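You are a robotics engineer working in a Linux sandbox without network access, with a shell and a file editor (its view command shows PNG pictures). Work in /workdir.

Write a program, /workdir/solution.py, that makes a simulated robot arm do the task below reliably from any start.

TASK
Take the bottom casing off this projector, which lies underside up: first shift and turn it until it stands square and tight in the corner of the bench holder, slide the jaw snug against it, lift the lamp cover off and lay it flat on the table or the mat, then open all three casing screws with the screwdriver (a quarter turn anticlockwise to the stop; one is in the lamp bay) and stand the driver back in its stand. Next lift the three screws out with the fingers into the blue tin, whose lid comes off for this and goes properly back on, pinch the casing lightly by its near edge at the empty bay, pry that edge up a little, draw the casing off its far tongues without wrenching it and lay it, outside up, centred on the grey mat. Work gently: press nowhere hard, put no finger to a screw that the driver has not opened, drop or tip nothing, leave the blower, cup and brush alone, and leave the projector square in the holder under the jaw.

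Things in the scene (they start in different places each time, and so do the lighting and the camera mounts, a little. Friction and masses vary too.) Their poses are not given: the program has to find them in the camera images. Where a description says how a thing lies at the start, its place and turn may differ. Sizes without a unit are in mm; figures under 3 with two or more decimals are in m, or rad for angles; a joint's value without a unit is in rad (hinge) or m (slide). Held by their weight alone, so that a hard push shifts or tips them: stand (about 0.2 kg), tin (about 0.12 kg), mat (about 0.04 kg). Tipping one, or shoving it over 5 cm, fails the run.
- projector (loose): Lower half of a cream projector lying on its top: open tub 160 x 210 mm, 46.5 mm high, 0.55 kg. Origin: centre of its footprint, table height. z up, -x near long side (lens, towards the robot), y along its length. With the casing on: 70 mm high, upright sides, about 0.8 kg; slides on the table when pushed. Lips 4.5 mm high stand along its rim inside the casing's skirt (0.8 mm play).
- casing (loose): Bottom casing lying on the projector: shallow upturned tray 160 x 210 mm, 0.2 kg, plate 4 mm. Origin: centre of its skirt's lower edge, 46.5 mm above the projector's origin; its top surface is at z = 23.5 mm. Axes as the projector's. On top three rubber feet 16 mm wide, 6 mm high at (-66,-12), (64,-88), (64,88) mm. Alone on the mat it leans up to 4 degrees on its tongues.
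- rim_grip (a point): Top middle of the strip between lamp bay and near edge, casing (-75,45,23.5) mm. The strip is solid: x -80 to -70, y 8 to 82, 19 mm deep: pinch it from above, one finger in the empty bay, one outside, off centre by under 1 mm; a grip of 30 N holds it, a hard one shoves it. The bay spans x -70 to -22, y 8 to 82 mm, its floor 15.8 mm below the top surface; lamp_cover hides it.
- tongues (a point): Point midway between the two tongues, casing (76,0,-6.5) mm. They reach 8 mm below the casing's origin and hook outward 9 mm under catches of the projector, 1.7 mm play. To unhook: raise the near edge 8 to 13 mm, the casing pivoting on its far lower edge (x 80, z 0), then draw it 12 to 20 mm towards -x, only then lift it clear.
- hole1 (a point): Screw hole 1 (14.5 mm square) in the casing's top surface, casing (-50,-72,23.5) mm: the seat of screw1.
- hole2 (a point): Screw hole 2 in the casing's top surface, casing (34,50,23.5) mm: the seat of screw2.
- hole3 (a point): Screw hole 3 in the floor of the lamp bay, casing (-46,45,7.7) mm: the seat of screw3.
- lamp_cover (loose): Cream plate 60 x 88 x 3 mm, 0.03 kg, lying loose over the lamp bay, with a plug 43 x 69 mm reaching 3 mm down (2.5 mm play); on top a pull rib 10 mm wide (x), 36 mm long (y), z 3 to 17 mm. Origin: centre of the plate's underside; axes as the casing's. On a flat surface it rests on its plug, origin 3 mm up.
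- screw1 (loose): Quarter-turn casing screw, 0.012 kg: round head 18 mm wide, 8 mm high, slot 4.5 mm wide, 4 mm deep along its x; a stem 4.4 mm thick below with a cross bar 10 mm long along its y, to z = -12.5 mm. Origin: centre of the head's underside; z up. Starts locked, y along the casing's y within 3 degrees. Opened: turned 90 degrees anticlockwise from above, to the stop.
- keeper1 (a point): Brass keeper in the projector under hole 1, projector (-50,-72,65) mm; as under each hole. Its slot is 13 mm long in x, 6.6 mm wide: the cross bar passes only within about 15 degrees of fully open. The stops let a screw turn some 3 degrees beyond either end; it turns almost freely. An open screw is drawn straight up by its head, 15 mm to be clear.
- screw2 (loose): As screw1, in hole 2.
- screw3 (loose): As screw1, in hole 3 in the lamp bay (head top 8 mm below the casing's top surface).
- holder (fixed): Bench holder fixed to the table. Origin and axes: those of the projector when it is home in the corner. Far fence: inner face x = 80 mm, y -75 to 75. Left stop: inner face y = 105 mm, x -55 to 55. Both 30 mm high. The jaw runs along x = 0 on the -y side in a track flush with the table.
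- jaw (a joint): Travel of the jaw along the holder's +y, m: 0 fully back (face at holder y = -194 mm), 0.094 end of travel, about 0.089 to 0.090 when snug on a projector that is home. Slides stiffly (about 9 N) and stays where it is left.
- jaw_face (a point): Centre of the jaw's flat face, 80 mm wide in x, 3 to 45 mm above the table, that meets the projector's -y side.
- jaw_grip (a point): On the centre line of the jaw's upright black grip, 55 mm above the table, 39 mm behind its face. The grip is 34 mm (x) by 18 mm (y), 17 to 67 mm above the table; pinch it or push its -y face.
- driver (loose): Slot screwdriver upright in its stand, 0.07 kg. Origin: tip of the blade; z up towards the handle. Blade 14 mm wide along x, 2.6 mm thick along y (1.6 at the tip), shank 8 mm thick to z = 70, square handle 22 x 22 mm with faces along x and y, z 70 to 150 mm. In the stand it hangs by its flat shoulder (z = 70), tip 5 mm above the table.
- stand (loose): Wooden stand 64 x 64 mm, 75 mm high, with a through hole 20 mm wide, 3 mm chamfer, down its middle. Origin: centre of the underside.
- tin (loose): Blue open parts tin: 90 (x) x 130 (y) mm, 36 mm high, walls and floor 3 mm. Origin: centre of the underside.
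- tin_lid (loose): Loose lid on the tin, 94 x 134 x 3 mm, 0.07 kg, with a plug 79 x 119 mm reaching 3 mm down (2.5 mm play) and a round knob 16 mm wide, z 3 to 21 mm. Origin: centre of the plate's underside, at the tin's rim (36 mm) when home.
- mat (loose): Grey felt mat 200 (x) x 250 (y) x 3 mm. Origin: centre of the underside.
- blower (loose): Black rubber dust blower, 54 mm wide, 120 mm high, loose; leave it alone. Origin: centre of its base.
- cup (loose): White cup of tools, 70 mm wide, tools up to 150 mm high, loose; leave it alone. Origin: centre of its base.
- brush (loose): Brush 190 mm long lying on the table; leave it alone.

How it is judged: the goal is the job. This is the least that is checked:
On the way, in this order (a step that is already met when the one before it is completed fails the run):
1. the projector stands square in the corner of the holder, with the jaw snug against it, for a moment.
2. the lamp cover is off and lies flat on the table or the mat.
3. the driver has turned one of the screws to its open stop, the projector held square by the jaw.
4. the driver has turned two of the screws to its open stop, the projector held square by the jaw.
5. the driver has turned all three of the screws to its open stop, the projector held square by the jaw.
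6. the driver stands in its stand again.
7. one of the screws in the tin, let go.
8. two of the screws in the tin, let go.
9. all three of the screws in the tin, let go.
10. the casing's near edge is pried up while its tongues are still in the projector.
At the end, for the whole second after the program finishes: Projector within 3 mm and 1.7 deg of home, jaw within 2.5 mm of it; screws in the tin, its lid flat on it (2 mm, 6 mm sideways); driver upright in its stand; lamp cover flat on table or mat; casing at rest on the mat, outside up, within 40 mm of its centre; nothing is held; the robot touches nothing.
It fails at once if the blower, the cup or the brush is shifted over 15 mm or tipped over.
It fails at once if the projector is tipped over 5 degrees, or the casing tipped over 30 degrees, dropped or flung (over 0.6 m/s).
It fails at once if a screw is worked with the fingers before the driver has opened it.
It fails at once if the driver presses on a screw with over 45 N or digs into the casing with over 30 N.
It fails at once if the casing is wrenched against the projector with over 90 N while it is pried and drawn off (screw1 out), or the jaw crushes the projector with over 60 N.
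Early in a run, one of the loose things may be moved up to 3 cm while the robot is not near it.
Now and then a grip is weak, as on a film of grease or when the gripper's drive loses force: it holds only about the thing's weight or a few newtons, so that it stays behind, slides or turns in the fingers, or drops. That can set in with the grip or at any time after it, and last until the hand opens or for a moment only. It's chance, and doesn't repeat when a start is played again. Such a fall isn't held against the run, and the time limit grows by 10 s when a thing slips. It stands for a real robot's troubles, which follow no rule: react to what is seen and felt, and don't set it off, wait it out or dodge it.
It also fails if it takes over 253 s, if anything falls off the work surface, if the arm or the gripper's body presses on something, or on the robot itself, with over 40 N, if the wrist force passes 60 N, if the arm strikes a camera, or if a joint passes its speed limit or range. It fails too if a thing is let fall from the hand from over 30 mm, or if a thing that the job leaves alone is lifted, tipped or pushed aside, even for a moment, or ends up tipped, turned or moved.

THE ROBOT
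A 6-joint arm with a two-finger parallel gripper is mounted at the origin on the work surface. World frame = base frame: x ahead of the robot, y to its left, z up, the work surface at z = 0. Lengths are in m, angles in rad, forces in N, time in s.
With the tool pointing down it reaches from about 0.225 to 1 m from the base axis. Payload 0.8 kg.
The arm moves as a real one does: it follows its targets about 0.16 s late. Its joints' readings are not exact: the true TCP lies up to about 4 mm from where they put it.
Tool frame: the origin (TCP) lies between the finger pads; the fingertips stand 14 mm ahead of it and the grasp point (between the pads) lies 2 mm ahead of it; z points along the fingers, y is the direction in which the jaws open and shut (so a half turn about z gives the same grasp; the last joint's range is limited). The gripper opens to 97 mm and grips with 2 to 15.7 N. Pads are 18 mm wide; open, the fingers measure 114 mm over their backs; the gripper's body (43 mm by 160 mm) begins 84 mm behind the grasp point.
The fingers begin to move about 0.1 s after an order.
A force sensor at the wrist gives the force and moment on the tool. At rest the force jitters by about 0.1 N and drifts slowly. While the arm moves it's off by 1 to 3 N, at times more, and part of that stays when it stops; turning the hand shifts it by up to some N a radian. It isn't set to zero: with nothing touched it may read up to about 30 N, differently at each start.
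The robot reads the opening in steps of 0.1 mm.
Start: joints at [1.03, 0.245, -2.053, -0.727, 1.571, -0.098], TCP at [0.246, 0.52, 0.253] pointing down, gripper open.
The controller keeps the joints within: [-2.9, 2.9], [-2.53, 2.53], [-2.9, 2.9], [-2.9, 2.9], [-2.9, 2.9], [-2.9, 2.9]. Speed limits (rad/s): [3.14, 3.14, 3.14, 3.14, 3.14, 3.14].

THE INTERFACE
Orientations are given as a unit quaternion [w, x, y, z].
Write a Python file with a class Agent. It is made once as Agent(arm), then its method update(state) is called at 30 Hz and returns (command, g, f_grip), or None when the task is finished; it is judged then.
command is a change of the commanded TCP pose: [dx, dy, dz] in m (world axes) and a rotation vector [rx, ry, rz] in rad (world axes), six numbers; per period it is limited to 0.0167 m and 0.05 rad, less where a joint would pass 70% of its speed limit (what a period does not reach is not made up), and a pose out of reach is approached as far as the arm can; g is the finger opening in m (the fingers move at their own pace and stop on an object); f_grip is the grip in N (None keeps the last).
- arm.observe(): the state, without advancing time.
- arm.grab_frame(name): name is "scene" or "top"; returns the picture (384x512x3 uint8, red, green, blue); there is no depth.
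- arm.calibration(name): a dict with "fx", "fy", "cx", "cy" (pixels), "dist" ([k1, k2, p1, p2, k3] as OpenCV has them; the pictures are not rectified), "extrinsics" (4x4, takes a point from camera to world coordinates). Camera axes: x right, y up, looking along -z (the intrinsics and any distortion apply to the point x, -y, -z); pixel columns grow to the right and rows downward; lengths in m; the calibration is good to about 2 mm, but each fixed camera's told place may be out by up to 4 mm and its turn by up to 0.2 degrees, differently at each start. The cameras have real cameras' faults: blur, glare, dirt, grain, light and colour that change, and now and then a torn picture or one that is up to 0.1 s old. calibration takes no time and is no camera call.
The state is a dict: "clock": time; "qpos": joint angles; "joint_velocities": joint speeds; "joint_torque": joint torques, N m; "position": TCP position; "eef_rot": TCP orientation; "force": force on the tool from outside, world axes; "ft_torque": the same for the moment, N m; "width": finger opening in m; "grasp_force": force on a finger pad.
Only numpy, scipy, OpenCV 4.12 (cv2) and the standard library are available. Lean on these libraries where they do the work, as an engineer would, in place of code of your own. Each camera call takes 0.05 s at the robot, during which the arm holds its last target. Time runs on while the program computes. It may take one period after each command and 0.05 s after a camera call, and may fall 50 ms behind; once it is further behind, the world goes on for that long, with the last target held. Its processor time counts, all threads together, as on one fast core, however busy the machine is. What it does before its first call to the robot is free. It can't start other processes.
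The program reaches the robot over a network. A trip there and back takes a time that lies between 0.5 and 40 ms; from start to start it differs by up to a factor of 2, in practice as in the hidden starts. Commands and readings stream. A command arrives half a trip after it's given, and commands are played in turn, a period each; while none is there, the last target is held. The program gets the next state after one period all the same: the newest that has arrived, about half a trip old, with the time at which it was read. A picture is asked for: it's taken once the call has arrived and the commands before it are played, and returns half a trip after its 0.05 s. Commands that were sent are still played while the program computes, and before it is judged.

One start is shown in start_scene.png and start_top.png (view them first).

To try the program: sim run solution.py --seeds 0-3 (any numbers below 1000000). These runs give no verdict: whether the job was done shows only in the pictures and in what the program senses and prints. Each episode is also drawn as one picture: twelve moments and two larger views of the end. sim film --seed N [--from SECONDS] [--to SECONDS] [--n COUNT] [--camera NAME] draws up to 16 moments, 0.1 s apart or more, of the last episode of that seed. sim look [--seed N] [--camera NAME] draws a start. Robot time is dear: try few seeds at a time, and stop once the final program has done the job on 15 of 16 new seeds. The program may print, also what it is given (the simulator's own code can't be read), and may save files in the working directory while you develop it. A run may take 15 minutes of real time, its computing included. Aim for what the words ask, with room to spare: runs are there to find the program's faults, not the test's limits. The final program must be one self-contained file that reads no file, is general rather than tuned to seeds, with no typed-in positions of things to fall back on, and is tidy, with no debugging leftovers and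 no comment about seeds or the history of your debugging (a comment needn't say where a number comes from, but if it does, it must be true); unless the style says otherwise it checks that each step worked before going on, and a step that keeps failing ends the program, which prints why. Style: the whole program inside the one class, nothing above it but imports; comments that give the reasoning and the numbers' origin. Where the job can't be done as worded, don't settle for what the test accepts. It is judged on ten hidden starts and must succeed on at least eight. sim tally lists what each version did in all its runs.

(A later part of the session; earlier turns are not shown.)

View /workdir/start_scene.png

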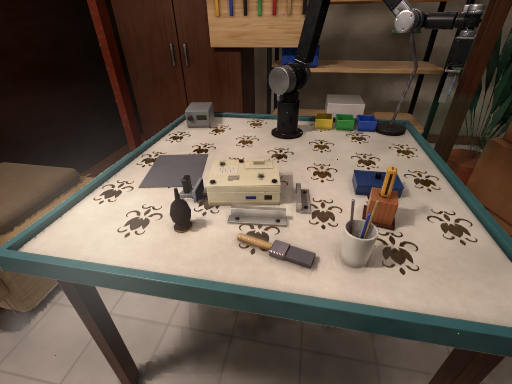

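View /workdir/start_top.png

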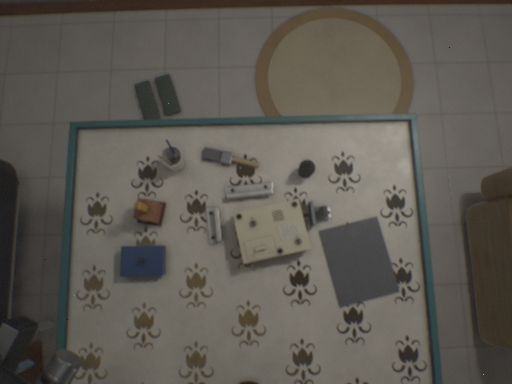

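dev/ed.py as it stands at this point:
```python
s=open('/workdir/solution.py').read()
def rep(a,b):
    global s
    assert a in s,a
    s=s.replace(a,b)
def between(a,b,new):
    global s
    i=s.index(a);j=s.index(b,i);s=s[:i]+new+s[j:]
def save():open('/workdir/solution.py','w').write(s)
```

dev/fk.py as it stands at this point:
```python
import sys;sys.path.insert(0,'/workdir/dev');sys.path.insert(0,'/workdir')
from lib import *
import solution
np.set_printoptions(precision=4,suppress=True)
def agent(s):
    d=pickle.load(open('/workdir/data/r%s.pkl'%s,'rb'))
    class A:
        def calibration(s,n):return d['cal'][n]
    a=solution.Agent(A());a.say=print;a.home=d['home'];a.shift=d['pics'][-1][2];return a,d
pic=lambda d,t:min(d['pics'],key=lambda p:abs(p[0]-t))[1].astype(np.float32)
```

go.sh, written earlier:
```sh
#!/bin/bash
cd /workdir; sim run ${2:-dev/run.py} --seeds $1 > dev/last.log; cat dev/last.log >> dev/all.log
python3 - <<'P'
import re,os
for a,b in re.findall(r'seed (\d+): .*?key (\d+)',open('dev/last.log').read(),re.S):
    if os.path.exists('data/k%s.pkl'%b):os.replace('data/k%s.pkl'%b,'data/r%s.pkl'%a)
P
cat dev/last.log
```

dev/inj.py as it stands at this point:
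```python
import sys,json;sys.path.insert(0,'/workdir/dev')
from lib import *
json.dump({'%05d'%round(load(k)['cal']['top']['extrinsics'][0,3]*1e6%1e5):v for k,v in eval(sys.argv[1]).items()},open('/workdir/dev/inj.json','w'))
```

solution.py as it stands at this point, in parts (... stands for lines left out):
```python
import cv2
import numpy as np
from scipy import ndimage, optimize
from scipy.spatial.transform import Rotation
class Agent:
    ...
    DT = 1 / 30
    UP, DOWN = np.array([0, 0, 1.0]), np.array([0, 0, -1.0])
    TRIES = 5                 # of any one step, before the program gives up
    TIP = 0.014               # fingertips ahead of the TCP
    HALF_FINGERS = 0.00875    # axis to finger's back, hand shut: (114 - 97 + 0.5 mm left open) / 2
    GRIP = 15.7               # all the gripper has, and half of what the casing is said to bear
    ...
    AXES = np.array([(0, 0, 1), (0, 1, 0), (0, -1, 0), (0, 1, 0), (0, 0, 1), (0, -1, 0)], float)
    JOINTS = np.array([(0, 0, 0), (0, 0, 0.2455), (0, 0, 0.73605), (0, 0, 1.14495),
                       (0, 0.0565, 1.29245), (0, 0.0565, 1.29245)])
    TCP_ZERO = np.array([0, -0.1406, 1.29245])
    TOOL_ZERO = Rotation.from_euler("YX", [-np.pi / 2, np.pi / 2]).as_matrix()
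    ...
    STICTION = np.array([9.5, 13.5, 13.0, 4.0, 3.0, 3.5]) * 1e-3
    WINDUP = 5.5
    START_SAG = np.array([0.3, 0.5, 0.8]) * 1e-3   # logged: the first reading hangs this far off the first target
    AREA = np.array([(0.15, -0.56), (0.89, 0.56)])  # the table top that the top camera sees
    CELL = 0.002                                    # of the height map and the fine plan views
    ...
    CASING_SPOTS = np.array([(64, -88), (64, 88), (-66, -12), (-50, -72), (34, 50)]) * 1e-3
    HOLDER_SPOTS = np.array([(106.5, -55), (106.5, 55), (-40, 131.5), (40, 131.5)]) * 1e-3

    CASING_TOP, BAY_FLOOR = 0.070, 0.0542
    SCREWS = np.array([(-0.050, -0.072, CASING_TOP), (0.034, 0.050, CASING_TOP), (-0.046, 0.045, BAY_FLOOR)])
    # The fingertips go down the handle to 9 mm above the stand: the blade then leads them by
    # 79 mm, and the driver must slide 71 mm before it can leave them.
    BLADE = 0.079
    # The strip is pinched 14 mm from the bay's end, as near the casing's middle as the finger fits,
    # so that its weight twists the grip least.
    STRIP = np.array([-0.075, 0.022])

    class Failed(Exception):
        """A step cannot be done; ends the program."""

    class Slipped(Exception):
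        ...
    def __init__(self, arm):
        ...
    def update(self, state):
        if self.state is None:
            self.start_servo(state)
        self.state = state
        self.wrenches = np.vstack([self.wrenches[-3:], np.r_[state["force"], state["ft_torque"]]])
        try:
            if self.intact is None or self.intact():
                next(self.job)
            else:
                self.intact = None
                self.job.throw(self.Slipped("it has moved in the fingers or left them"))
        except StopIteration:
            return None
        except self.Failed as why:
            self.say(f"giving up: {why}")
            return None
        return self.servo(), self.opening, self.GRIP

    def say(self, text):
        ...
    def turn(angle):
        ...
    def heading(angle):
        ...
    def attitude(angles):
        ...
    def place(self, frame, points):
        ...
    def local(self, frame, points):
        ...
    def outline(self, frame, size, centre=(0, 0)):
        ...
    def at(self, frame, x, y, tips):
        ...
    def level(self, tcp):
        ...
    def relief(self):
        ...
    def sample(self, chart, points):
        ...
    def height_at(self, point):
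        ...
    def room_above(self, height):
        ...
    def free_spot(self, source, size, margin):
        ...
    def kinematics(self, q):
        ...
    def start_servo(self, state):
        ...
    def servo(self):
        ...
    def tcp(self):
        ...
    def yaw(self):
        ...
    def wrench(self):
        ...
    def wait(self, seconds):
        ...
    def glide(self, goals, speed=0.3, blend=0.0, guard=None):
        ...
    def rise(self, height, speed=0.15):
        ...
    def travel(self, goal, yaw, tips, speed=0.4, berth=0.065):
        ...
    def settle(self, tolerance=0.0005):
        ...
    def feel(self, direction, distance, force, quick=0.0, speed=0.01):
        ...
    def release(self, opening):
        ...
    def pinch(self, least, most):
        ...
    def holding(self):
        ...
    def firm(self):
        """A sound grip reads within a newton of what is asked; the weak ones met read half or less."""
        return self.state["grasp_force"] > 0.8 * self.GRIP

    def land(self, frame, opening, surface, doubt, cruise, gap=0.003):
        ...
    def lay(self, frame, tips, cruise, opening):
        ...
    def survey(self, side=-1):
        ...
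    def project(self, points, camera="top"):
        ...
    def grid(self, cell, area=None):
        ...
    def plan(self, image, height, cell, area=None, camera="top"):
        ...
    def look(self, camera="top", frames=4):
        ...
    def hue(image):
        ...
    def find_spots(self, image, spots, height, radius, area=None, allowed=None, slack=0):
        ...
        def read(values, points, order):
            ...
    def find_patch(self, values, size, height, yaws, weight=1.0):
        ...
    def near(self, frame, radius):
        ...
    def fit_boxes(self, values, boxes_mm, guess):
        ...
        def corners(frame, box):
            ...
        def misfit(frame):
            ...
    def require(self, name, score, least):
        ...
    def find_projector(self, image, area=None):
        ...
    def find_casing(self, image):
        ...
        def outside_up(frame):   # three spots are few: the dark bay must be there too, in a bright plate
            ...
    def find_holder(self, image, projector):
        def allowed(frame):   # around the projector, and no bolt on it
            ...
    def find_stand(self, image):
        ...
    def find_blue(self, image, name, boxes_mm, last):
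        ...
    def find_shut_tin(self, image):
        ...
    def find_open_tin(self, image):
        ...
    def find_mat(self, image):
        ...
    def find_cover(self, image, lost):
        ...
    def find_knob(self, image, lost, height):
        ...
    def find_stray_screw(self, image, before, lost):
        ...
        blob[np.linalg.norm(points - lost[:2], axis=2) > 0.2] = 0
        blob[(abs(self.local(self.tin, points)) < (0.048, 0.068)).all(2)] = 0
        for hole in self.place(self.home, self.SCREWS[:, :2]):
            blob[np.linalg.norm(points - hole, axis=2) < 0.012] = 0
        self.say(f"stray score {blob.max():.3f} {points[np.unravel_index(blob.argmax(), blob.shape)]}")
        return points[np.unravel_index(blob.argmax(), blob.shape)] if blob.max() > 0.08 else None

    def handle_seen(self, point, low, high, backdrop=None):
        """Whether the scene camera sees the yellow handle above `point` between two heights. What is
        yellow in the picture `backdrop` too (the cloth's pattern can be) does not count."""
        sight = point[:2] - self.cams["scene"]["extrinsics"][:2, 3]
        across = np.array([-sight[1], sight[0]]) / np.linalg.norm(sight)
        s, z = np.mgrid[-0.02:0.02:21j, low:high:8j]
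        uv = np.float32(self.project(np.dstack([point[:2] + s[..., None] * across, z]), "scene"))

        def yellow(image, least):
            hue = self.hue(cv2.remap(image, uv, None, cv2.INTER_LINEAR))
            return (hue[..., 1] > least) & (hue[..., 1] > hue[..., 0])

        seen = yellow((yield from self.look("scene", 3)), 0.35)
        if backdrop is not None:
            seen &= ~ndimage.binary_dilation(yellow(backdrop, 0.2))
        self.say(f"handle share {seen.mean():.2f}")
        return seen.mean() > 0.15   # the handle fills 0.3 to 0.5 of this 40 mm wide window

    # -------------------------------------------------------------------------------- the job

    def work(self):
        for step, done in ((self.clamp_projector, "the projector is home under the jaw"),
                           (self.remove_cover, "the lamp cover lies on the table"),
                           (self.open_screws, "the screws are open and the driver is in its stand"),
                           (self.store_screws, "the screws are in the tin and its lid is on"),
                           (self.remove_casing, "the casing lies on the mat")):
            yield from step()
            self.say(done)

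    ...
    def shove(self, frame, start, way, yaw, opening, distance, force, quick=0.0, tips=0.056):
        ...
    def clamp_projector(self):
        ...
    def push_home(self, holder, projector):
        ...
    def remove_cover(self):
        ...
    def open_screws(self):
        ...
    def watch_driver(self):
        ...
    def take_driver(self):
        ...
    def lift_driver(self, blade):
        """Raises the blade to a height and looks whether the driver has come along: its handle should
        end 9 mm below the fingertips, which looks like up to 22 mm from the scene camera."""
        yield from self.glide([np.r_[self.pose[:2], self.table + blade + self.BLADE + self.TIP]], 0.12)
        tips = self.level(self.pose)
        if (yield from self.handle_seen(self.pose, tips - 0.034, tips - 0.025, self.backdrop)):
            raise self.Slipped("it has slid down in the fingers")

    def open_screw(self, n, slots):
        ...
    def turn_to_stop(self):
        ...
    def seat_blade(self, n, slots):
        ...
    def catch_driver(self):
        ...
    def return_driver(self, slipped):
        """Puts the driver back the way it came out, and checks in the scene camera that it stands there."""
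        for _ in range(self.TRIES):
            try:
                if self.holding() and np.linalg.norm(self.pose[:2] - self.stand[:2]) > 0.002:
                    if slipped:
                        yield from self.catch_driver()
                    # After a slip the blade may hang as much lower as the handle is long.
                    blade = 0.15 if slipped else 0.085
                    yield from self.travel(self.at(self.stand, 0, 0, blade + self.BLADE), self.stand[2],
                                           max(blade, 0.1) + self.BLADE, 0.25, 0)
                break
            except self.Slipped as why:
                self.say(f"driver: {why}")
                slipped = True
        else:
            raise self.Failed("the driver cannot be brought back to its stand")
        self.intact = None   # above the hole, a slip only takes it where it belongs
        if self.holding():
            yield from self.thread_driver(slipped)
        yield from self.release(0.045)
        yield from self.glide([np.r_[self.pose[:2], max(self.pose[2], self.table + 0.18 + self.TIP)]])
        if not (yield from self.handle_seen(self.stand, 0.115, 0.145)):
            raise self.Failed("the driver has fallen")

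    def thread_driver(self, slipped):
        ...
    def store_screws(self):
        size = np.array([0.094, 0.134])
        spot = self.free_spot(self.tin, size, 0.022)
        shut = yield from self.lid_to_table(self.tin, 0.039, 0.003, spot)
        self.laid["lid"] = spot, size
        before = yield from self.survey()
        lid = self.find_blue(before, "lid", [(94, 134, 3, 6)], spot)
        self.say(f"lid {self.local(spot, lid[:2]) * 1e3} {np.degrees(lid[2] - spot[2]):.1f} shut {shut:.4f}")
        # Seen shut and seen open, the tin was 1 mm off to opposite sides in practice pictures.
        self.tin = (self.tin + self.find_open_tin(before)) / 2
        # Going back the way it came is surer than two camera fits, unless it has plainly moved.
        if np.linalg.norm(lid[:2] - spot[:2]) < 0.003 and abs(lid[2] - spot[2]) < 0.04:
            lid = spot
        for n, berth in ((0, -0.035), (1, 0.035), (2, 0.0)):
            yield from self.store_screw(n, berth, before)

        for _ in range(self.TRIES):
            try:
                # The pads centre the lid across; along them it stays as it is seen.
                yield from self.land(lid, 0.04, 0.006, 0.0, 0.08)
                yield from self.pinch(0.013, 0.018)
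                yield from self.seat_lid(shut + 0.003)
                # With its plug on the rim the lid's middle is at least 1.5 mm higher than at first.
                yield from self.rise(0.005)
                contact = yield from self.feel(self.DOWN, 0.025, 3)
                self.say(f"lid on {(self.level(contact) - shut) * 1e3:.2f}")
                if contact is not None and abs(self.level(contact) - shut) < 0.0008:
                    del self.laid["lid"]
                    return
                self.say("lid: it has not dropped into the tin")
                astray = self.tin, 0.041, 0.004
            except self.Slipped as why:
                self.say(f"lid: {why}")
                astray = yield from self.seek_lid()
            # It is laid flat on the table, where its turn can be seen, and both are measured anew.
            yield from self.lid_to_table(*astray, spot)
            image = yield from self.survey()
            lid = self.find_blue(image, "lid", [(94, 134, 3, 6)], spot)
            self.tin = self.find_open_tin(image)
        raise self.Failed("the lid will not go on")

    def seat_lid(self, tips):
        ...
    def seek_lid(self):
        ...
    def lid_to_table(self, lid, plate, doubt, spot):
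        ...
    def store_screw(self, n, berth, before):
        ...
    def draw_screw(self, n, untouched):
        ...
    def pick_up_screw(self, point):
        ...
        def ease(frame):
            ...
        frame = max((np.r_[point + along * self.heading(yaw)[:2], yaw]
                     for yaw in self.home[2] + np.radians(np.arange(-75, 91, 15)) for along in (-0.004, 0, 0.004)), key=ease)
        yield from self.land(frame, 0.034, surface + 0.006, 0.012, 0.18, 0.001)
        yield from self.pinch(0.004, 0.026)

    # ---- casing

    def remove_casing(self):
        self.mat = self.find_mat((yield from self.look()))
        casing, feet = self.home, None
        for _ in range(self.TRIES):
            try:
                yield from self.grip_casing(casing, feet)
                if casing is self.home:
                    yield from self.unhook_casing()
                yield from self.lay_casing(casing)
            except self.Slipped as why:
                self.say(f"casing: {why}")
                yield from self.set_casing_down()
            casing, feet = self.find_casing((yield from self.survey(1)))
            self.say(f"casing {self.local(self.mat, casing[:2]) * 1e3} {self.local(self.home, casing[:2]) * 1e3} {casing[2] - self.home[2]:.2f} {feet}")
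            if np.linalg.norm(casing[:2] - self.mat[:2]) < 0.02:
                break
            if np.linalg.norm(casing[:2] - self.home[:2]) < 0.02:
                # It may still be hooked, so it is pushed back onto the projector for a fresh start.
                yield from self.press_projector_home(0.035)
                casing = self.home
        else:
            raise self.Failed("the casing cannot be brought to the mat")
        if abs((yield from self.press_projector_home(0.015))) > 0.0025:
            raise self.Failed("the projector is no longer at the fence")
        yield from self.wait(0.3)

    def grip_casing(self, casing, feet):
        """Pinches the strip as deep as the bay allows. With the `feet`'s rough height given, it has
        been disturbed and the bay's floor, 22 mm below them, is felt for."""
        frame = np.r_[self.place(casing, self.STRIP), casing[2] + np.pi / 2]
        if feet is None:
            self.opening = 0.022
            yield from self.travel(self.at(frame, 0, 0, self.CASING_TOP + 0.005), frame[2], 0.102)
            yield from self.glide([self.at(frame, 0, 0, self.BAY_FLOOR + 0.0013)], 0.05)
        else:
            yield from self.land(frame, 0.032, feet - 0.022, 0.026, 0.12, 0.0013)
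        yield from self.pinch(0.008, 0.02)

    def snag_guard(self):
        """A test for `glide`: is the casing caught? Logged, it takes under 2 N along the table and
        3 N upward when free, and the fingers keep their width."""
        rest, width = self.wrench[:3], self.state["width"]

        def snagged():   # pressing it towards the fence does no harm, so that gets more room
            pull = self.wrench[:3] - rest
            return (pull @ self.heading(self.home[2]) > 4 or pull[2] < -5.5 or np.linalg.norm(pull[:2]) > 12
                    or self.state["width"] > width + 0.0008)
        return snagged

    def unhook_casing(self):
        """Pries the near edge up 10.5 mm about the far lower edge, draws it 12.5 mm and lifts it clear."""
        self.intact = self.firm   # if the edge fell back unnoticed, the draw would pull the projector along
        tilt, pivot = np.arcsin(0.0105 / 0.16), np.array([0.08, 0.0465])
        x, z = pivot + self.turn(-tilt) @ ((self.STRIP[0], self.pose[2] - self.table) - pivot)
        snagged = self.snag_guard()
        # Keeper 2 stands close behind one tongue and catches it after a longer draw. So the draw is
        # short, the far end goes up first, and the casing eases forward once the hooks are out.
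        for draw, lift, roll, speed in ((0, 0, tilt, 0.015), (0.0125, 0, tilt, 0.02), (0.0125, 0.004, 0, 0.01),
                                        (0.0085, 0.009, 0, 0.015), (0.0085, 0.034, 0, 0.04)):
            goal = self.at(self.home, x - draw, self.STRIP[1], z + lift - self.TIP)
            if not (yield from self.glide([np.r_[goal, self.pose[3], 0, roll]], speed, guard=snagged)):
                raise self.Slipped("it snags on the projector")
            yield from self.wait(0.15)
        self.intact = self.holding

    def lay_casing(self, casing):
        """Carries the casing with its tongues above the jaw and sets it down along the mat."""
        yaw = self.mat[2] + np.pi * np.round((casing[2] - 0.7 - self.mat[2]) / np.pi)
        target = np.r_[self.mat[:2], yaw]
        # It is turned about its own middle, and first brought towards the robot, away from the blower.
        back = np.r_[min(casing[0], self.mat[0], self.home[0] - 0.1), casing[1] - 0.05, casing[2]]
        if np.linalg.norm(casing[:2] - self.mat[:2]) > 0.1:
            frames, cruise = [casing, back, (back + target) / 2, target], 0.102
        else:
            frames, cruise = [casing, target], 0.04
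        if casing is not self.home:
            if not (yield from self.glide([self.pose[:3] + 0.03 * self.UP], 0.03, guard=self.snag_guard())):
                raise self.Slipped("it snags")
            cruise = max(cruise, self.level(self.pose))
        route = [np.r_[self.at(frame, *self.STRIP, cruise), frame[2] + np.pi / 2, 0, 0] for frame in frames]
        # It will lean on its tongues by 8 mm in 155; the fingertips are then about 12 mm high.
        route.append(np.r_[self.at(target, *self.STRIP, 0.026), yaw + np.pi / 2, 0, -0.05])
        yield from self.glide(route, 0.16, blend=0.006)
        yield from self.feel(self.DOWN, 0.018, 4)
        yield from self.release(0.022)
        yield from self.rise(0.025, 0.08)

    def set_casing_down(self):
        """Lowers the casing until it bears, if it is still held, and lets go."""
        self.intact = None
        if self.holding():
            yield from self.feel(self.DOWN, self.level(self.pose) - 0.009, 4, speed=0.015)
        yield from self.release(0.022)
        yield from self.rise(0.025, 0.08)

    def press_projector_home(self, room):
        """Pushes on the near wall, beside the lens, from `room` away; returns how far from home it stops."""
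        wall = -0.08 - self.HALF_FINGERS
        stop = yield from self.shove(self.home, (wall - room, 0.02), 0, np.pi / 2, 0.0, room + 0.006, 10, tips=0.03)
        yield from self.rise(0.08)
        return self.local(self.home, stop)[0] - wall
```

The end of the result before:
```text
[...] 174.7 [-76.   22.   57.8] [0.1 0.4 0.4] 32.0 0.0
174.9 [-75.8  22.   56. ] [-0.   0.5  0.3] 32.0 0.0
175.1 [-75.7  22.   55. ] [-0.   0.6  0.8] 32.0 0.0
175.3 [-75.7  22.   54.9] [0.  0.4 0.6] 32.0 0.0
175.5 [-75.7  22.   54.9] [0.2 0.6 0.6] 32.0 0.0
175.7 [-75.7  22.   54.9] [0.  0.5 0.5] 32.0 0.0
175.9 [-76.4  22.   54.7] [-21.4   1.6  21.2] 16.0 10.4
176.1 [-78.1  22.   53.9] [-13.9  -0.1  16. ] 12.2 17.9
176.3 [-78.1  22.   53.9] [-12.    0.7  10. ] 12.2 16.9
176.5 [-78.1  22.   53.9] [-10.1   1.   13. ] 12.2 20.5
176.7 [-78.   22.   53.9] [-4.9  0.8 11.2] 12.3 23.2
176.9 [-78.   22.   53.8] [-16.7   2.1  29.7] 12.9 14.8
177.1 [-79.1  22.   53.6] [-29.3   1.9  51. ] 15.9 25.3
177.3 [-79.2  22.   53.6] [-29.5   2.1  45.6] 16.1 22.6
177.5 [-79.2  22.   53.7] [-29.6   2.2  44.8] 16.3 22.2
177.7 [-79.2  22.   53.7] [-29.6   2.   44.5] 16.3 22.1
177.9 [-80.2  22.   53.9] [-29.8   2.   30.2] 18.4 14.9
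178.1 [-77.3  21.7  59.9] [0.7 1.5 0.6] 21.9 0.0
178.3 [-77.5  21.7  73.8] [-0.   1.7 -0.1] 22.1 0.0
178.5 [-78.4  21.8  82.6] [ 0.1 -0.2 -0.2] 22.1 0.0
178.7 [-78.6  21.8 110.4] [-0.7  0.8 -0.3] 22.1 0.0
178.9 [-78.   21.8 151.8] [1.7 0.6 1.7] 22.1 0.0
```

```bash
cd /workdir && cat > /tmp/e.py <<'P'
import sys;sys.path.insert(0,'/workdir/dev')
import ed
ed.between("    def remove_casing(self):","    def grip_casing(",'''    def remove_casing(self):
        self.mat = self.find_mat((yield from self.look()))
        casing, feet = self.home, None
        for _ in range(self.TRIES):
            try:
                yield from self.grip_casing(casing, feet)
                if np.linalg.norm(casing[:2] - self.home[:2]) < 0.02:   # the longest draw: it may be hooked
                    yield from self.unhook_casing(casing)
                elif not (yield from self.glide([self.pose[:3] + 0.03 * self.UP], 0.03, guard=self.snag_guard())):
                    raise self.Slipped("it snags")
                yield from self.lay_casing(casing)
            except self.Slipped as why:
                self.say(f"casing: {why}")
                yield from self.set_casing_down()
            casing, feet = self.find_casing((yield from self.survey(1)))
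            self.say(f"casing {self.local(self.mat, casing[:2]) * 1e3} {self.local(self.home, casing[:2]) * 1e3} {casing[2] - self.home[2]:.2f} {feet}")
            if np.linalg.norm(casing[:2] - self.mat[:2]) < 0.02:
                break
        else:
            raise self.Failed("the casing cannot be brought to the mat")
        # A last push on the near wall, beside the lens, takes up any drag and shows that it is home.
        wall = -0.08 - self.HALF_FINGERS
        stop = yield from self.shove(self.home, (wall - 0.015, 0.02), 0, np.pi / 2, 0.0, 0.021, 10, tips=0.03)
        yield from self.rise(0.08)
        if abs(self.local(self.home, stop)[0] - wall) > 0.0025:
            raise self.Failed("the projector is no longer at the fence")
        yield from self.wait(0.3)

''')
ed.between("    def unhook_casing(self):","        snagged = self.snag_guard()",'''    def unhook_casing(self, casing):
        """Pries the near edge up to 10.5 mm about the far lower edge, draws the casing to 12.5 mm from
        its seat and lifts it clear. After a slip, part of either may be done already."""
        self.intact = self.firm   # if the edge fell back unnoticed, the draw would pull the projector along
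        raised = self.level(self.pose) - self.BAY_FLOOR - 0.0013
        out = max(0.0125 + self.local(self.home, casing[:2])[0], 0)
        tilt, pivot = np.arcsin(max(0.0105 - raised, 0.003) / 0.16), np.array([0.08, 0.0465])
        x, z = pivot + self.turn(-tilt) @ ((self.STRIP[0], self.pose[2] - self.table) - pivot)
''')
ed.rep('''((0, 0, tilt, 0.015), (0.0125, 0, tilt, 0.02), (0.0125, 0.004, 0, 0.01),
                                        (0.0085, 0.009, 0, 0.015), (0.0085, 0.034, 0, 0.04)):
            goal = self.at(self.home,''','''((0, 0, tilt, 0.015), (out, 0, tilt, 0.02), (out, 0.004, 0, 0.01),
                                        (out - 0.004, 0.009, 0, 0.015), (out - 0.004, 0.034, 0, 0.04)):
            goal = self.at(casing,''')
ed.between("        if casing is not self.home:\n            if not (yield","        route = [np.r_[self.at(frame, *self.STRIP","        cruise = max(cruise, self.level(self.pose))\n")
ed.s=ed.s[:ed.s.index("\n    def press_projector_home")]
ed.save()
P
python3 /tmp/e.py && tail -50 solution.py | head -42
cat > /tmp/v.py <<'P'
import sys;sys.path.insert(0,'/workdir/dev')
from fk import *
import cv2
rows=[]
for s in (10,12,14,9):
    a,d=agent(s)
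    ts=[t for t,m in d['msgs'] if 'driver is in its stand' in m]
    im=pic(d,ts[0]); 
    st=a.find_stand(pic(d,[t for t,m in d['msgs'] if 'lamp cover lies' in m][0]+2))
    uv=a.project(np.r_[st[:2],.13],'scene');u,v=uv.astype(int)
    c=cv2.resize(np.clip(im[max(v-45,0):v+45,u-45:u+45]*200,0,255).astype(np.uint8)[...,::-1],(360,360),interpolation=0)
    rows.append(c)
    point=st;sight = point[:2] - a.cams["scene"]["extrinsics"][:2, 3]
    across = np.array([-sight[1], sight[0]]) / np.linalg.norm(sight)
    ss, z = np.mgrid[-0.02:0.02:21j, .115:.145:8j]
    uv = np.float32(a.project(np.dstack([point[:2] + ss[..., None] * across, z]), "scene"))
    h=a.hue(cv2.remap(im,uv,None,1));print(s,np.round(h[:,:,1].mean(1),2),np.round(h[:,:,0].mean(1),2),sep='\n')
cv2.imwrite('z.png',np.hstack(rows))
P
python3 /tmp/v.py
```

View /workdir/z.png

```text
            pull = self.wrench[:3] - rest
            return (pull @ self.heading(self.home[2]) > 4 or pull[2] < -5.5 or np.linalg.norm(pull[:2]) > 12
                    or self.state["width"] > width + 0.0008)
        return snagged

    def unhook_casing(self, casing):
        """Pries the near edge up to 10.5 mm about the far lower edge, draws the casing to 12.5 mm from
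        its seat and lifts it clear. After a slip, part of either may be done already."""
        self.intact = self.firm   # if the edge fell back unnoticed, the draw would pull the projector along
        raised = self.level(self.pose) - self.BAY_FLOOR - 0.0013
        out = max(0.0125 + self.local(self.home, casing[:2])[0], 0)
        tilt, pivot = np.arcsin(max(0.0105 - raised, 0.003) / 0.16), np.array([0.08, 0.0465])
        x, z = pivot + self.turn(-tilt) @ ((self.STRIP[0], self.pose[2] - self.table) - pivot)
        snagged = self.snag_guard()
        # Keeper 2 stands close behind one tongue and catches it after a longer draw. So the draw is
        # short, the far end goes up first, and the casing eases forward once the hooks are out.
        for draw, lift, roll, speed in ((0, 0, tilt, 0.015), (out, 0, tilt, 0.02), (out, 0.004, 0, 0.01),
                                        (out - 0.004, 0.009, 0, 0.015), (out - 0.004, 0.034, 0, 0.04)):
            goal = self.at(casing, x - draw, self.STRIP[1], z + lift - self.TIP)
            if not (yield from self.glide([np.r_[goal, self.pose[3], 0, roll]], speed, guard=snagged)):
                raise self.Slipped("it snags on the projector")
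            yield from self.wait(0.15)
        self.intact = self.holding

    def lay_casing(self, casing):
        """Carries the casing with its tongues above the jaw and sets it down along the mat."""
        yaw = self.mat[2] + np.pi * np.round((casing[2] - 0.7 - self.mat[2]) / np.pi)
        target = np.r_[self.mat[:2], yaw]
        # It is turned about its own middle, and first brought towards the robot, away from the blower.
        back = np.r_[min(casing[0], self.mat[0], self.home[0] - 0.1), casing[1] - 0.05, casing[2]]
        if np.linalg.norm(casing[:2] - self.mat[:2]) > 0.1:
            frames, cruise = [casing, back, (back + target) / 2, target], 0.102
        else:
            frames, cruise = [casing, target], 0.04
        cruise = max(cruise, self.level(self.pose))
        route = [np.r_[self.at(frame, *self.STRIP, cruise), frame[2] + np.pi / 2, 0, 0] for frame in frames]
        # It will lean on its tongues by 8 mm in 155; the fingertips are then about 12 mm high.
        route.append(np.r_[self.at(target, *self.STRIP, 0.026), yaw + np.pi / 2, 0, -0.05])
        yield from self.glide(route, 0.16, blend=0.006)
        yield from self.feel(self.DOWN, 0.018, 4)
        yield from self.release(0.022)
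        yield from self.rise(0.025, 0.08)
10
[-0.33 -0.33 -0.33 -0.26 -0.03  0.27  0.38  0.34  0.25  0.18  0.24  0.34
  0.4   0.4   0.22 -0.08 -0.28 -0.33 -0.32 -0.32 -0.32]
[-0.1  -0.1  -0.1  -0.06  0.07  0.24  0.28  0.26  0.23  0.18  0.21  0.26
  0.29  0.28  0.19  0.03 -0.07 -0.1  -0.08 -0.07 -0.07]
12
[-0.31 -0.31 -0.3  -0.27 -0.04  0.28  0.45  0.45  0.4   0.28  0.24  0.37
  0.46  0.5   0.44  0.25 -0.08 -0.33 -0.38 -0.39 -0.38]
[-0.14 -0.14 -0.14 -0.1   0.04  0.23  0.31  0.31  0.3   0.26  0.23  0.28
  0.32  0.33  0.3   0.21  0.09 -0.1  -0.16 -0.17 -0.17]
14
[ 0.01  0.01  0.01  0.02  0.12  0.36  0.48  0.47  0.5   0.51  0.51  0.55
  0.59  0.59  0.58  0.51  0.38  0.17  0.04 -0.   -0.  ]
[0.03 0.01 0.01 0.02 0.07 0.19 0.27 0.32 0.35 0.34 0.31 0.31 0.34 0.33
 0.31 0.29 0.24 0.11 0.02 0.01 0.02]
9
[-0.19 -0.25 -0.31 -0.35 -0.3  -0.04  0.34  0.5   0.46  0.4   0.31  0.39
  0.44  0.49  0.47  0.22 -0.17 -0.44 -0.52 -0.52 -0.52]
[-0.04 -0.02 -0.06 -0.08 -0.03  0.15  0.37  0.42  0.39  0.36  0.3   0.34
  0.37  0.42  0.42  0.27  0.05 -0.1  -0.16 -0.17 -0.17]
```

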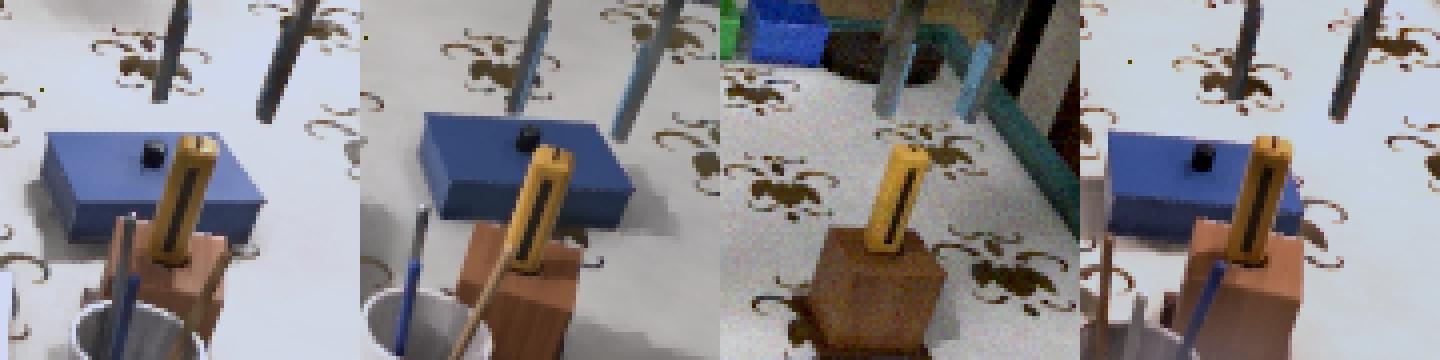

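```bash
cd /workdir && cat > /tmp/e.py <<'P'
import sys;sys.path.insert(0,'/workdir/dev')
import ed
ed.between("    def handle_seen(self","    # -------------------------------------------------------------------------------- the job",'''    def yellowness(self, image, point, low, high):
        """In a scene picture: a 40 mm wide upright window above `point`, between two heights. What is
        more red than yellow, as the stand is, counts as zero."""
        sight = point[:2] - self.cams["scene"]["extrinsics"][:2, 3]
        across = np.array([-sight[1], sight[0]]) / np.linalg.norm(sight)
        s, z = np.mgrid[-0.02:0.02:21j, low:high:8j]
        uv = np.float32(self.project(np.dstack([point[:2] + s[..., None] * across, z]), "scene"))
        red, yellow = cv2.split(self.hue(cv2.remap(image, uv, None, cv2.INTER_LINEAR)))
        return yellow * (yellow > red)

    def handle_seen(self, *window, anew=False):
        """Whether the handle shows in such a window. Its colour varies with the light, so it is taken
        from the backdrop. With `anew`, what is yellow there too (the cloth's pattern) does not count."""
        colour = max(np.percentile(self.yellowness(self.backdrop, self.stand, *self.HANDLE), 85), 0.3)
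        seen = self.yellowness((yield from self.look("scene", 3)), *window) > 0.65 * colour
        if anew:
            seen &= ~ndimage.binary_dilation(self.yellowness(self.backdrop, *window) > 0.4 * colour)
        self.say(f"handle share {seen.mean():.2f} colour {colour:.2f}")
        return seen.mean() > 0.15   # in practice pictures the handle fills a third to a half of the window

''')
ed.rep("tips - 0.025, self.backdrop)","tips - 0.025, anew=True)")
ed.rep("self.handle_seen(self.stand, 0.115, 0.145)","self.handle_seen(self.stand, *self.HANDLE)")
ed.rep("    BLADE = 0.079\n","    BLADE = 0.079\n    HANDLE = 0.115, 0.145     # heights between which the handle is looked for in its stand\n")
ed.rep('''        except self.Failed as why:
            self.say(f"giving up''','''        except (self.Failed, self.Slipped) as why:
            self.say(f"giving up''')
ed.rep('''                self.say(f"lid on {(self.level(contact) - shut) * 1e3:.2f}")\n''','''                self.say(f"lid on {np.nan if contact is None else (self.level(contact) - shut) * 1e3:.2f}")\n''')
ed.save()
P
python3 /tmp/e.py && python3 dev/inj.py "{9:[('casing',1,1.6,'open',5)],10:[('casing',1,4.6,'open',8)],5:[('casing',1,2.3,'open',8)],3:[('casing',1,3.2,'open',8),('driver',1,2.3,'open',3)]}" && dev/go.sh 9,10,5,3 | grep -v "screw . \|stop \|seat\|lid "
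```

```text
seed 9: ran (165.97 s, 0.91 s of it while the program computed)
  peaks (forces smoothed over 0.04 s; joint_speed as a share of its limit): {'wrist_N': 26.59, 'joint_speed': 0.64}
  printed:
    key 13736
      22.8 s  off [-1.2538  0.1585] -0.69
      34.8 s  gap 0.5 shift [-1.6946 -1.8075] yaw 0.08
      37.4 s  the projector is home under the jaw
      44.6 s  the lamp cover lies on the table
      52.8 s  handle share 0.00 colour 0.50
      60.7 s  handle share 0.00 colour 0.50
      69.5 s  handle share 0.00 colour 0.50
      78.5 s  handle share 0.00 colour 0.50
      85.4 s  handle share 0.33 colour 0.50
      85.4 s  the screws are open and the driver is in its stand
     131.9 s  INJECT open 5
     132.1 s  casing: it has moved in the fingers or left them
     135.3 s  casing score 0.79
     135.3 s  casing [-292.8603  221.7272] [-6.9869 -0.3666] -0.00 0.08
     157.2 s  casing score 0.77
     157.2 s  casing [-2.5308  1.4565] [-141.0982 -339.2242] -1.31 0.038
     164.5 s  the casing lies on the mat
seed 10: ran (181.68 s, 0.85 s of it while the program computed)
  peaks (forces smoothed over 0.04 s; joint_speed as a share of its limit): {'wrist_N': 24.83, 'joint_speed': 0.62}
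  printed:
    key 41291
      23.6 s  off [-0.7312 -0.7624] -0.74
      35.7 s  gap 0.7 shift [2.9946 0.6664] yaw 0.01
      38.4 s  the projector is home under the jaw
      45.5 s  the lamp cover lies on the table
      53.8 s  handle share 0.00 colour 0.40
      54.0 s  driver: it has moved in the fingers or left them
      59.5 s  handle share 0.33 colour 0.40
      61.5 s  driver: it has moved in the fingers or left them
      63.2 s  handle share 0.30 colour 0.40
      66.5 s  handle share 0.00 colour 0.40
      74.1 s  handle share 0.00 colour 0.40
      83.0 s  handle share 0.00 colour 0.40
      91.9 s  handle share 0.00 colour 0.40
      98.6 s  handle share 0.32 colour 0.40
      98.6 s  the screws are open and the driver is in its stand
     147.0 s  casing: it snags on the projector
     147.5 s  INJECT open 8
     150.8 s  casing score 0.87
     150.8 s  casing [-355.1211  181.5709] [-6.2781 -1.0963] -0.00 0.08
     173.0 s  casing score 0.84
     173.0 s  casing [-3.3002  0.8926] [ -93.8452 -386.7835] -1.33 0.038
     180.3 s  the casing lies on the mat
seed 5: ran (168.68 s, 0.84 s of it while the program computed)
  peaks (forces smoothed over 0.04 s; joint_speed as a share of its limit): {'wrist_N': 25.17, 'joint_speed': 0.67}
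  printed:
    key 14589
      23.5 s  off [-1.4612 -0.8179] -0.83
      35.4 s  gap 0.8 shift [ 4.5246 -1.3432] yaw 0.01
      38.1 s  the projector is home under the jaw
      45.0 s  the lamp cover lies on the table
      53.1 s  handle share 0.00 colour 0.52
      60.8 s  handle share 0.00 colour 0.52
      69.5 s  handle share 0.00 colour 0.52
      78.5 s  handle share 0.00 colour 0.52
      85.2 s  handle share 0.38 colour 0.52
      85.2 s  the screws are open and the driver is in its stand
     135.4 s  INJECT open 8
     135.5 s  casing: it has moved in the fingers or left them
     138.6 s  casing score 0.75
     138.6 s  casing [-227.5744  269.6073] [-12.2667  -0.3009] -0.01 0.08
     160.0 s  casing score 0.76
     160.0 s  casing [-2.6885  1.9436] [-173.779  -310.3514] -1.19 0.038
     167.2 s  the casing lies on the mat
seed 3: ran (183.31 s, 0.82 s of it while the program computed)
  peaks (forces smoothed over 0.04 s; joint_speed as a share of its limit): {'wrist_N': 21.96, 'joint_speed': 0.65}
  printed:
    key 28613
      23.7 s  off [-1.3352 -0.2374] -0.50
      36.1 s  gap 0.5 shift [3.14  1.797] yaw -0.02
      38.7 s  the projector is home under the jaw
      45.8 s  the lamp cover lies on the table
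      53.9 s  handle share 0.00 colour 0.51
      54.9 s  INJECT open 3
      55.1 s  driver: it has moved in the fingers or left them
      63.7 s  handle share 0.36 colour 0.51
      67.0 s  handle share 0.00 colour 0.51
      74.9 s  handle share 0.00 colour 0.51
      83.6 s  handle share 0.00 colour 0.51
      92.4 s  handle share 0.00 colour 0.51
      99.3 s  handle share 0.39 colour 0.51
      99.3 s  the screws are open and the driver is in its stand
     148.4 s  INJECT open 8
     148.5 s  casing: it has moved in the fingers or left them
     151.9 s  casing score 0.65
     151.9 s  casing [-359.4175  150.7373] [-10.8208  -0.923 ] -0.00 0.08
     173.9 s  casing score 0.76
     173.9 s  casing [-1.541   2.0408] [ -84.6678 -381.3608] -1.37 0.038
     181.8 s  the casing lies on the mat
seed 3 drawn, picture: /workdir/pics/film_44_3.png
seed 5 drawn, picture: /workdir/pics/film_44_5.png
seed 9 drawn, picture: /workdir/pics/film_44_9.png
seed 10 drawn, picture: /workdir/pics/film_44_10.png
4 run
```

```bash
cd /workdir && cat > /tmp/t.py <<'P'
import pickle,numpy as np,sys
np.set_printoptions(precision=1,suppress=True,linewidth=200)
s,t0,t1,k=sys.argv[1],float(sys.argv[2]),float(sys.argv[3]),int(sys.argv[4])
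d=pickle.load(open(f'/workdir/data/r{s}.pkl','rb'));h=d['home'];c,sn=np.cos(h[2]),np.sin(h[2]);R=np.array([[c,-sn],[sn,c]])
L=d['log'];F=np.array([l['force'] for l in L]);T=np.array([l['clock'] for l in L])
f0=F[np.searchsorted(T,t0)]
for l in L[::k]:
    if t0<l['clock']<t1:
        f=np.array(l['force'])-f0
        print(f"{l['clock']:.2f}",np.r_[(l['position'][:2]-h[:2])@R,l['position'][2]-.014]*1e3,np.r_[f[:2]@R,f[2]],f"{l['width']*1e3:.1f} {l['grasp_force']:.1f}")
P
python3 /tmp/t.py 10 142.3 148 3; python3 /tmp/t.py 10 53 55 4;python3 /tmp/t.py 10 60.5 62 3
```

```text
142.33 [-75.4  22.1  59. ] [-0.3 -0.4 -1.1] 22.1 0.0
142.43 [-75.5  22.1  56.1] [ 0.1  0.1 -1. ] 22.1 0.0
142.53 [-75.3  22.1  55.1] [ 0.5 -0.3 -0.7] 22.1 0.0
142.63 [-75.2  22.1  55.1] [ 0.6 -0.3 -0.3] 21.4 0.0
142.73 [-75.1  21.8  55.2] [ 0.4 -0.1 -0.4] 10.6 0.2
142.83 [-75.2  21.8  55.1] [-1.4  0.   2.5] 9.8 15.7
142.93 [-75.2  21.8  55.1] [-1.5 -0.1  2.6] 9.8 15.7
143.03 [-75.2  21.8  55.1] [-1.4  0.1  2.5] 9.8 15.7
143.13 [-75.2  21.8  55.2] [-0.2 -0.7  0.3] 9.8 15.7
143.23 [-75.2  21.8  55.3] [ 0.2 -1.2 -2.2] 9.8 15.7
143.33 [-75.   21.8  56.1] [ 0.2 -1.3 -2.2] 9.8 15.7
143.43 [-74.8  21.9  57.6] [ 0.5 -0.5 -1.9] 9.8 15.7
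143.53 [-74.4  21.9  59.2] [-0.3 -0.4 -2. ] 9.8 15.7
143.63 [-74.1  21.9  60.8] [-0.1 -0.7 -1.9] 9.8 15.7
143.73 [-73.8  22.   62.3] [-0.2 -0.4 -2.1] 9.8 15.7
143.83 [-73.5  22.1  63.6] [ 0.1 -0.4 -1.3] 9.8 15.7
143.93 [-73.3  22.1  64.6] [-0.1  0.2 -1.6] 9.8 15.7
144.03 [-73.1  22.1  65.1] [-0.3  0.1 -1.6] 9.8 15.7
144.13 [-73.1  22.1  65.3] [ 0.2  0.6 -1.7] 9.8 15.7
144.23 [-73.1  22.1  65.3] [ 0.8  0.4 -1.8] 9.8 15.7
144.33 [-73.1  22.1  65.5] [ 1.6  0.  -1.8] 9.8 15.7
144.43 [-74.5  21.9  65.3] [ 1.4 -0.5 -2. ] 9.8 15.7
144.53 [-76.   21.8  65.3] [ 1.1 -0.3 -1.6] 9.8 15.7
144.63 [-77.8  21.6  65.2] [ 1.1 -0.1 -2. ] 9.8 15.7
144.73 [-79.7  21.4  65.2] [ 1.  -0.5 -1.6] 9.8 15.7
144.83 [-81.5  21.3  65.2] [ 1.4  0.1 -1.8] 9.8 15.7
144.93 [-83.2  21.6  65.2] [ 0.9 -0.7 -1.4] 9.8 15.7
145.03 [-84.6  21.8  65.2] [ 1.2 -0.8 -1.9] 9.8 15.7
145.13 [-85.4  21.9  65.2] [ 1.5 -0.5 -1.7] 9.8 15.7
145.23 [-85.7  22.   65.2] [ 1.3 -0.6 -1.8] 9.8 15.7
145.33 [-85.7  22.   65.3] [ 1.2 -0.5 -2. ] 9.8 15.7
145.43 [-85.8  21.9  65.5] [ 0.6 -0.4 -2.8] 9.8 15.7
145.53 [-86.2  21.9  65.8] [ 0.5 -0.1 -2.9] 9.8 15.8
145.63 [-86.2  21.9  66.6] [ 0.6 -0.6 -2.6] 9.8 15.8
145.73 [-86.1  21.9  67.6] [ 0.4 -0.4 -2.5] 9.8 15.8
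145.83 [-86.1  21.9  68.4] [ 0.7  0.1 -2.5] 9.8 15.7
145.93 [-86.1  21.9  68.8] [ 0.4 -0.3 -2.1] 9.8 15.8
146.03 [-85.9  21.9  69. ] [ 0.4 -0.4 -2.7] 9.8 15.7
146.13 [-85.8  21.9  69.1] [ 0.6 -0.4 -2.8] 9.8 15.7
146.23 [-85.6  21.9  69.7] [ 0.5 -0.1 -2.7] 9.8 15.8
146.33 [-84.5  22.   70.7] [ 1.  -0.3 -3. ] 9.8 15.8
146.43 [-83.5  22.1  71.8] [ 0.3 -0.3 -2.8] 9.8 15.7
146.53 [-82.8  22.2  72.9] [ 0.6 -0.5 -2.3] 9.8 15.8
146.63 [-82.1  22.3  73.7] [ 1.  -0.6 -2.5] 9.8 15.8
146.73 [-81.8  22.3  74.2] [ 0.5 -0.8 -2.8] 9.8 15.7
146.83 [-81.8  22.3  74.3] [ 0.4 -0.6 -2.8] 9.8 15.8
146.93 [-81.9  22.2  74.4] [ 0.6 -0.5 -2.8] 9.8 15.8
147.03 [-81.9  21.8  75.6] [ 0.5 -0.5 -3.1] 9.8 15.8
147.13 [-81.8  21.7  77.3] [ 0.9 -0.5 -1.5] 9.8 15.7
147.23 [-81.8  21.6  77. ] [ 0.5 -0.4 -2.5] 9.8 15.7
147.33 [-81.3  21.7  75.8] [ 0.5 -0.2 -2.8] 9.8 15.8
147.43 [-81.9  21.6  73.9] [ 0.3 -0.  -2.7] 9.8 15.8
147.53 [-82.1  21.6  72.1] [ 0.7 -0.2 -2.6] 9.8 15.8
147.63 [-82.   21.6  70.6] [ 0.3 -0.  -1.1] 10.3 0.0
147.73 [-81.5  21.5  69.5] [ 0.6 -0.7 -0.8] 12.5 0.0
147.83 [-81.4  21.5  68.1] [ 1.1  0.2 -0.8] 12.9 0.0
147.93 [-81.9  21.6  66.3] [-4.   0.6  2.9] 9.7 2.6
53.13 [-11.3 227.7 121.4] [-1.1  0.2  2.3] 21.9 15.7
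53.27 [-11.2 227.7 137. ] [ 0.6 -0.3  2. ] 21.9 15.7
53.40 [-11.2 227.8 151.3] [-0.6  0.   0.6] 21.9 15.7
53.53 [-11.2 227.8 162.6] [-0.2 -0.1  1.3] 21.9 15.7
53.67 [-11.2 227.8 169. ] [-0.4 -0.4  0.9] 21.9 15.7
54.00 [-11.6 227.6 170.1] [-0.3  0.   1.1] 21.9 11.9
54.13 [-11.7 227.5 170. ] [-0.1  0.1  1. ] 21.9 11.7
54.27 [-11.6 227.6 170.7] [0.4 0.8 1.3] 21.9 11.7
54.40 [-11.2 227.8 171.4] [-0.3  0.4  1.5] 21.9 11.7
54.53 [-11.  227.8 171. ] [-0.5  0.3  1.5] 21.9 11.7
54.67 [-11.3 227.7 167.3] [-0.4  0.2  1.6] 21.9 11.7
54.80 [-11.5 227.6 163.6] [-0.2  0.9  1.5] 21.9 11.7
54.93 [-11.5 227.6 160.2] [0.1 0.4 1.4] 21.9 11.7
60.54 [-11.  227.8  86.5] [ 0.1 -0.6  0.1] 45.0 0.0
60.64 [-10.9 227.9  85.1] [ 0.6 -0.9  0.2] 45.0 0.0
60.74 [-10.8 228.   85. ] [ 0.4 -1.1  0.3] 45.0 0.0
60.84 [-11.  227.9  84.6] [ 0.4 -0.8  0.2] 45.0 0.0
60.94 [-11.2 227.8  84.2] [ 0.4 -0.8  0.2] 45.0 0.0
61.04 [-11.3 227.8  83.9] [ 0.4 -1.   0.1] 45.0 0.0
61.14 [-11.4 227.8  83.8] [ 0.5 -0.9  0.3] 44.5 0.0
61.24 [-11.4 227.7  83.7] [ 0.7 -1.   0.3] 33.6 0.0
61.34 [-11.4 227.7  83.6] [ 0.6 -1.   0.2] 21.9 15.7
61.44 [-11.4 227.7  83.6] [ 0.6 -1.   0.3] 21.9 15.7
61.54 [-11.4 227.7  83.6] [ 0.6 -1.   0.1] 21.9 2.7
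61.64 [-11.4 227.7  83.6] [ 0.6 -1.1  0.1] 22.1 2.0
61.74 [-11.4 227.7  83.6] [ 0.6 -1.1  0.1] 22.1 2.0
61.84 [-11.3 227.7  82.4] [ 0.9 -1.6  0.6] 22.1 2.0
61.94 [-11.1 227.9  80. ] [ 1.5 -1.5  0.2] 22.1 2.0
```

```bash
cd /workdir && cp solution.py dev/verbose_v1.py && cat > /tmp/e.py <<'P'
import sys,re;sys.path.insert(0,'/workdir/dev')
import ed
ed.rep('''                yield from self.grip_casing(casing, feet)
''','''                snagged = yield from self.grip_casing(casing, feet)
''')
ed.rep("yield from self.unhook_casing(casing)","yield from self.unhook_casing(casing, snagged)")
ed.rep("guard=self.snag_guard())","guard=snagged)")
ed.rep("def unhook_casing(self, casing):","def unhook_casing(self, casing, snagged):")
ed.rep("        snagged = self.snag_guard()\n","")
ed.between("    def grip_casing(","    def unhook_casing(",'''    def grip_casing(self, casing, feet):
        """Pinches the strip as deep as the bay allows and returns a guard that tells when the casing is
        caught. With the `feet`'s rough height given, it has been disturbed and the bay's floor, 22 mm
        below them, is felt for."""
        frame = np.r_[self.place(casing, self.STRIP), casing[2] + np.pi / 2]
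        if feet is None:
            self.opening = 0.022
            yield from self.travel(self.at(frame, 0, 0, self.CASING_TOP + 0.005), frame[2], 0.102)
            yield from self.glide([self.at(frame, 0, 0, self.BAY_FLOOR + 0.0013)], 0.05)
        else:
            yield from self.land(frame, 0.032, feet - 0.022, 0.026, 0.12, 0.0013)
        yield from self.settle()
        rest = self.wrench[:3]
        yield from self.pinch(0.008, 0.02)
        width = self.state["width"]

        # Logged, a free casing takes under 2 N along the table and 3 N upward, and the fingers keep
        # their width. Pressing it towards the fence does no harm, so that gets more room.
        def snagged():
            pull = self.wrench[:3] - rest
            return (pull @ self.heading(self.home[2]) > 4 or pull[2] < -5.5 or np.linalg.norm(pull[:2]) > 12
                    or self.state["width"] > width + 0.0008)
        return snagged

''')
ed.rep("the weak ones met read half or less.","the weak ones met read 2 to 12 N.")
ed.save()
open('/workdir/dev/verbose_v2.py','w').write(ed.s)
keep=('giving up','{why}')
ed.s=''.join(l for l in ed.s.splitlines(True) if not(l.strip().startswith('self.say(f"') and not any(k in l for k in keep)))
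ed.save()
P
python3 /tmp/e.py; python3 dev/inj.py "{}"; grep -n "self.say" solution.py; awk 'length>120{print FILENAME": "FNR": "length}' solution.py; python3 -m pyflakes solution.py 2>&1 | head; wc -l solution.py; sim tally | tail -30
```

```text
94:            self.say(f"giving up: {why}")
641:            self.say(done)
739:                self.say(f"lamp cover: {why}")
762:                self.say(f"driver: {why}")
871:                self.say(f"driver: {why}")
927:                self.say("lid: it has not dropped into the tin")
930:                self.say(f"lid: {why}")
978:                self.say(f"lid: {why}")
996:                self.say(f"screw {n + 1}: {why}")
1059:                self.say(f"casing: {why}")
solution.py: 213: 121
solution.py: 421: 128
solution.py: 437: 122
solution.py: 519: 130
solution.py: 565: 122
solution.py: 836: 126
solution.py: 1041: 125
1141 solution.py
version 1, dev/probe.py: 2 runs, on seeds 0-1; peak wrist force 0 N, highest fall 0 mm, largest shift of a thing to be left alone 0 mm
version 2, dev/probe.py: 14 runs, on seeds 2-15; peak wrist force 0 N, highest fall 0 mm, largest shift of a thing to be left alone 0 mm
version 3, dev/e1.py: 1 runs, on seeds 1; peak wrist force 44 N, highest fall 0 mm, largest shift of a thing to be left alone 0 mm
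version 4, dev/e2.py: 1 runs, on seeds 2; peak wrist force 1 N, highest fall 0 mm, largest shift of a thing to be left alone 0 mm
version 5, dev/run.py: 6 runs, on seeds 1,3,6,11,13; peak wrist force 37 N, highest fall 1 mm, largest shift of a thing to be left alone 0 mm
version 6, dev/run.py: 4 runs, on seeds 0,2,11,13; peak wrist force 22 N, highest fall 1 mm, largest shift of a thing to be left alone 0 mm
version 7, dev/run.py: 16 runs, on seeds 3-5,7-10,12,14; peak wrist force 59 N, highest fall 67 mm, largest shift of a thing to be left alone 0 mm
The program as it stands hasn't run.
```

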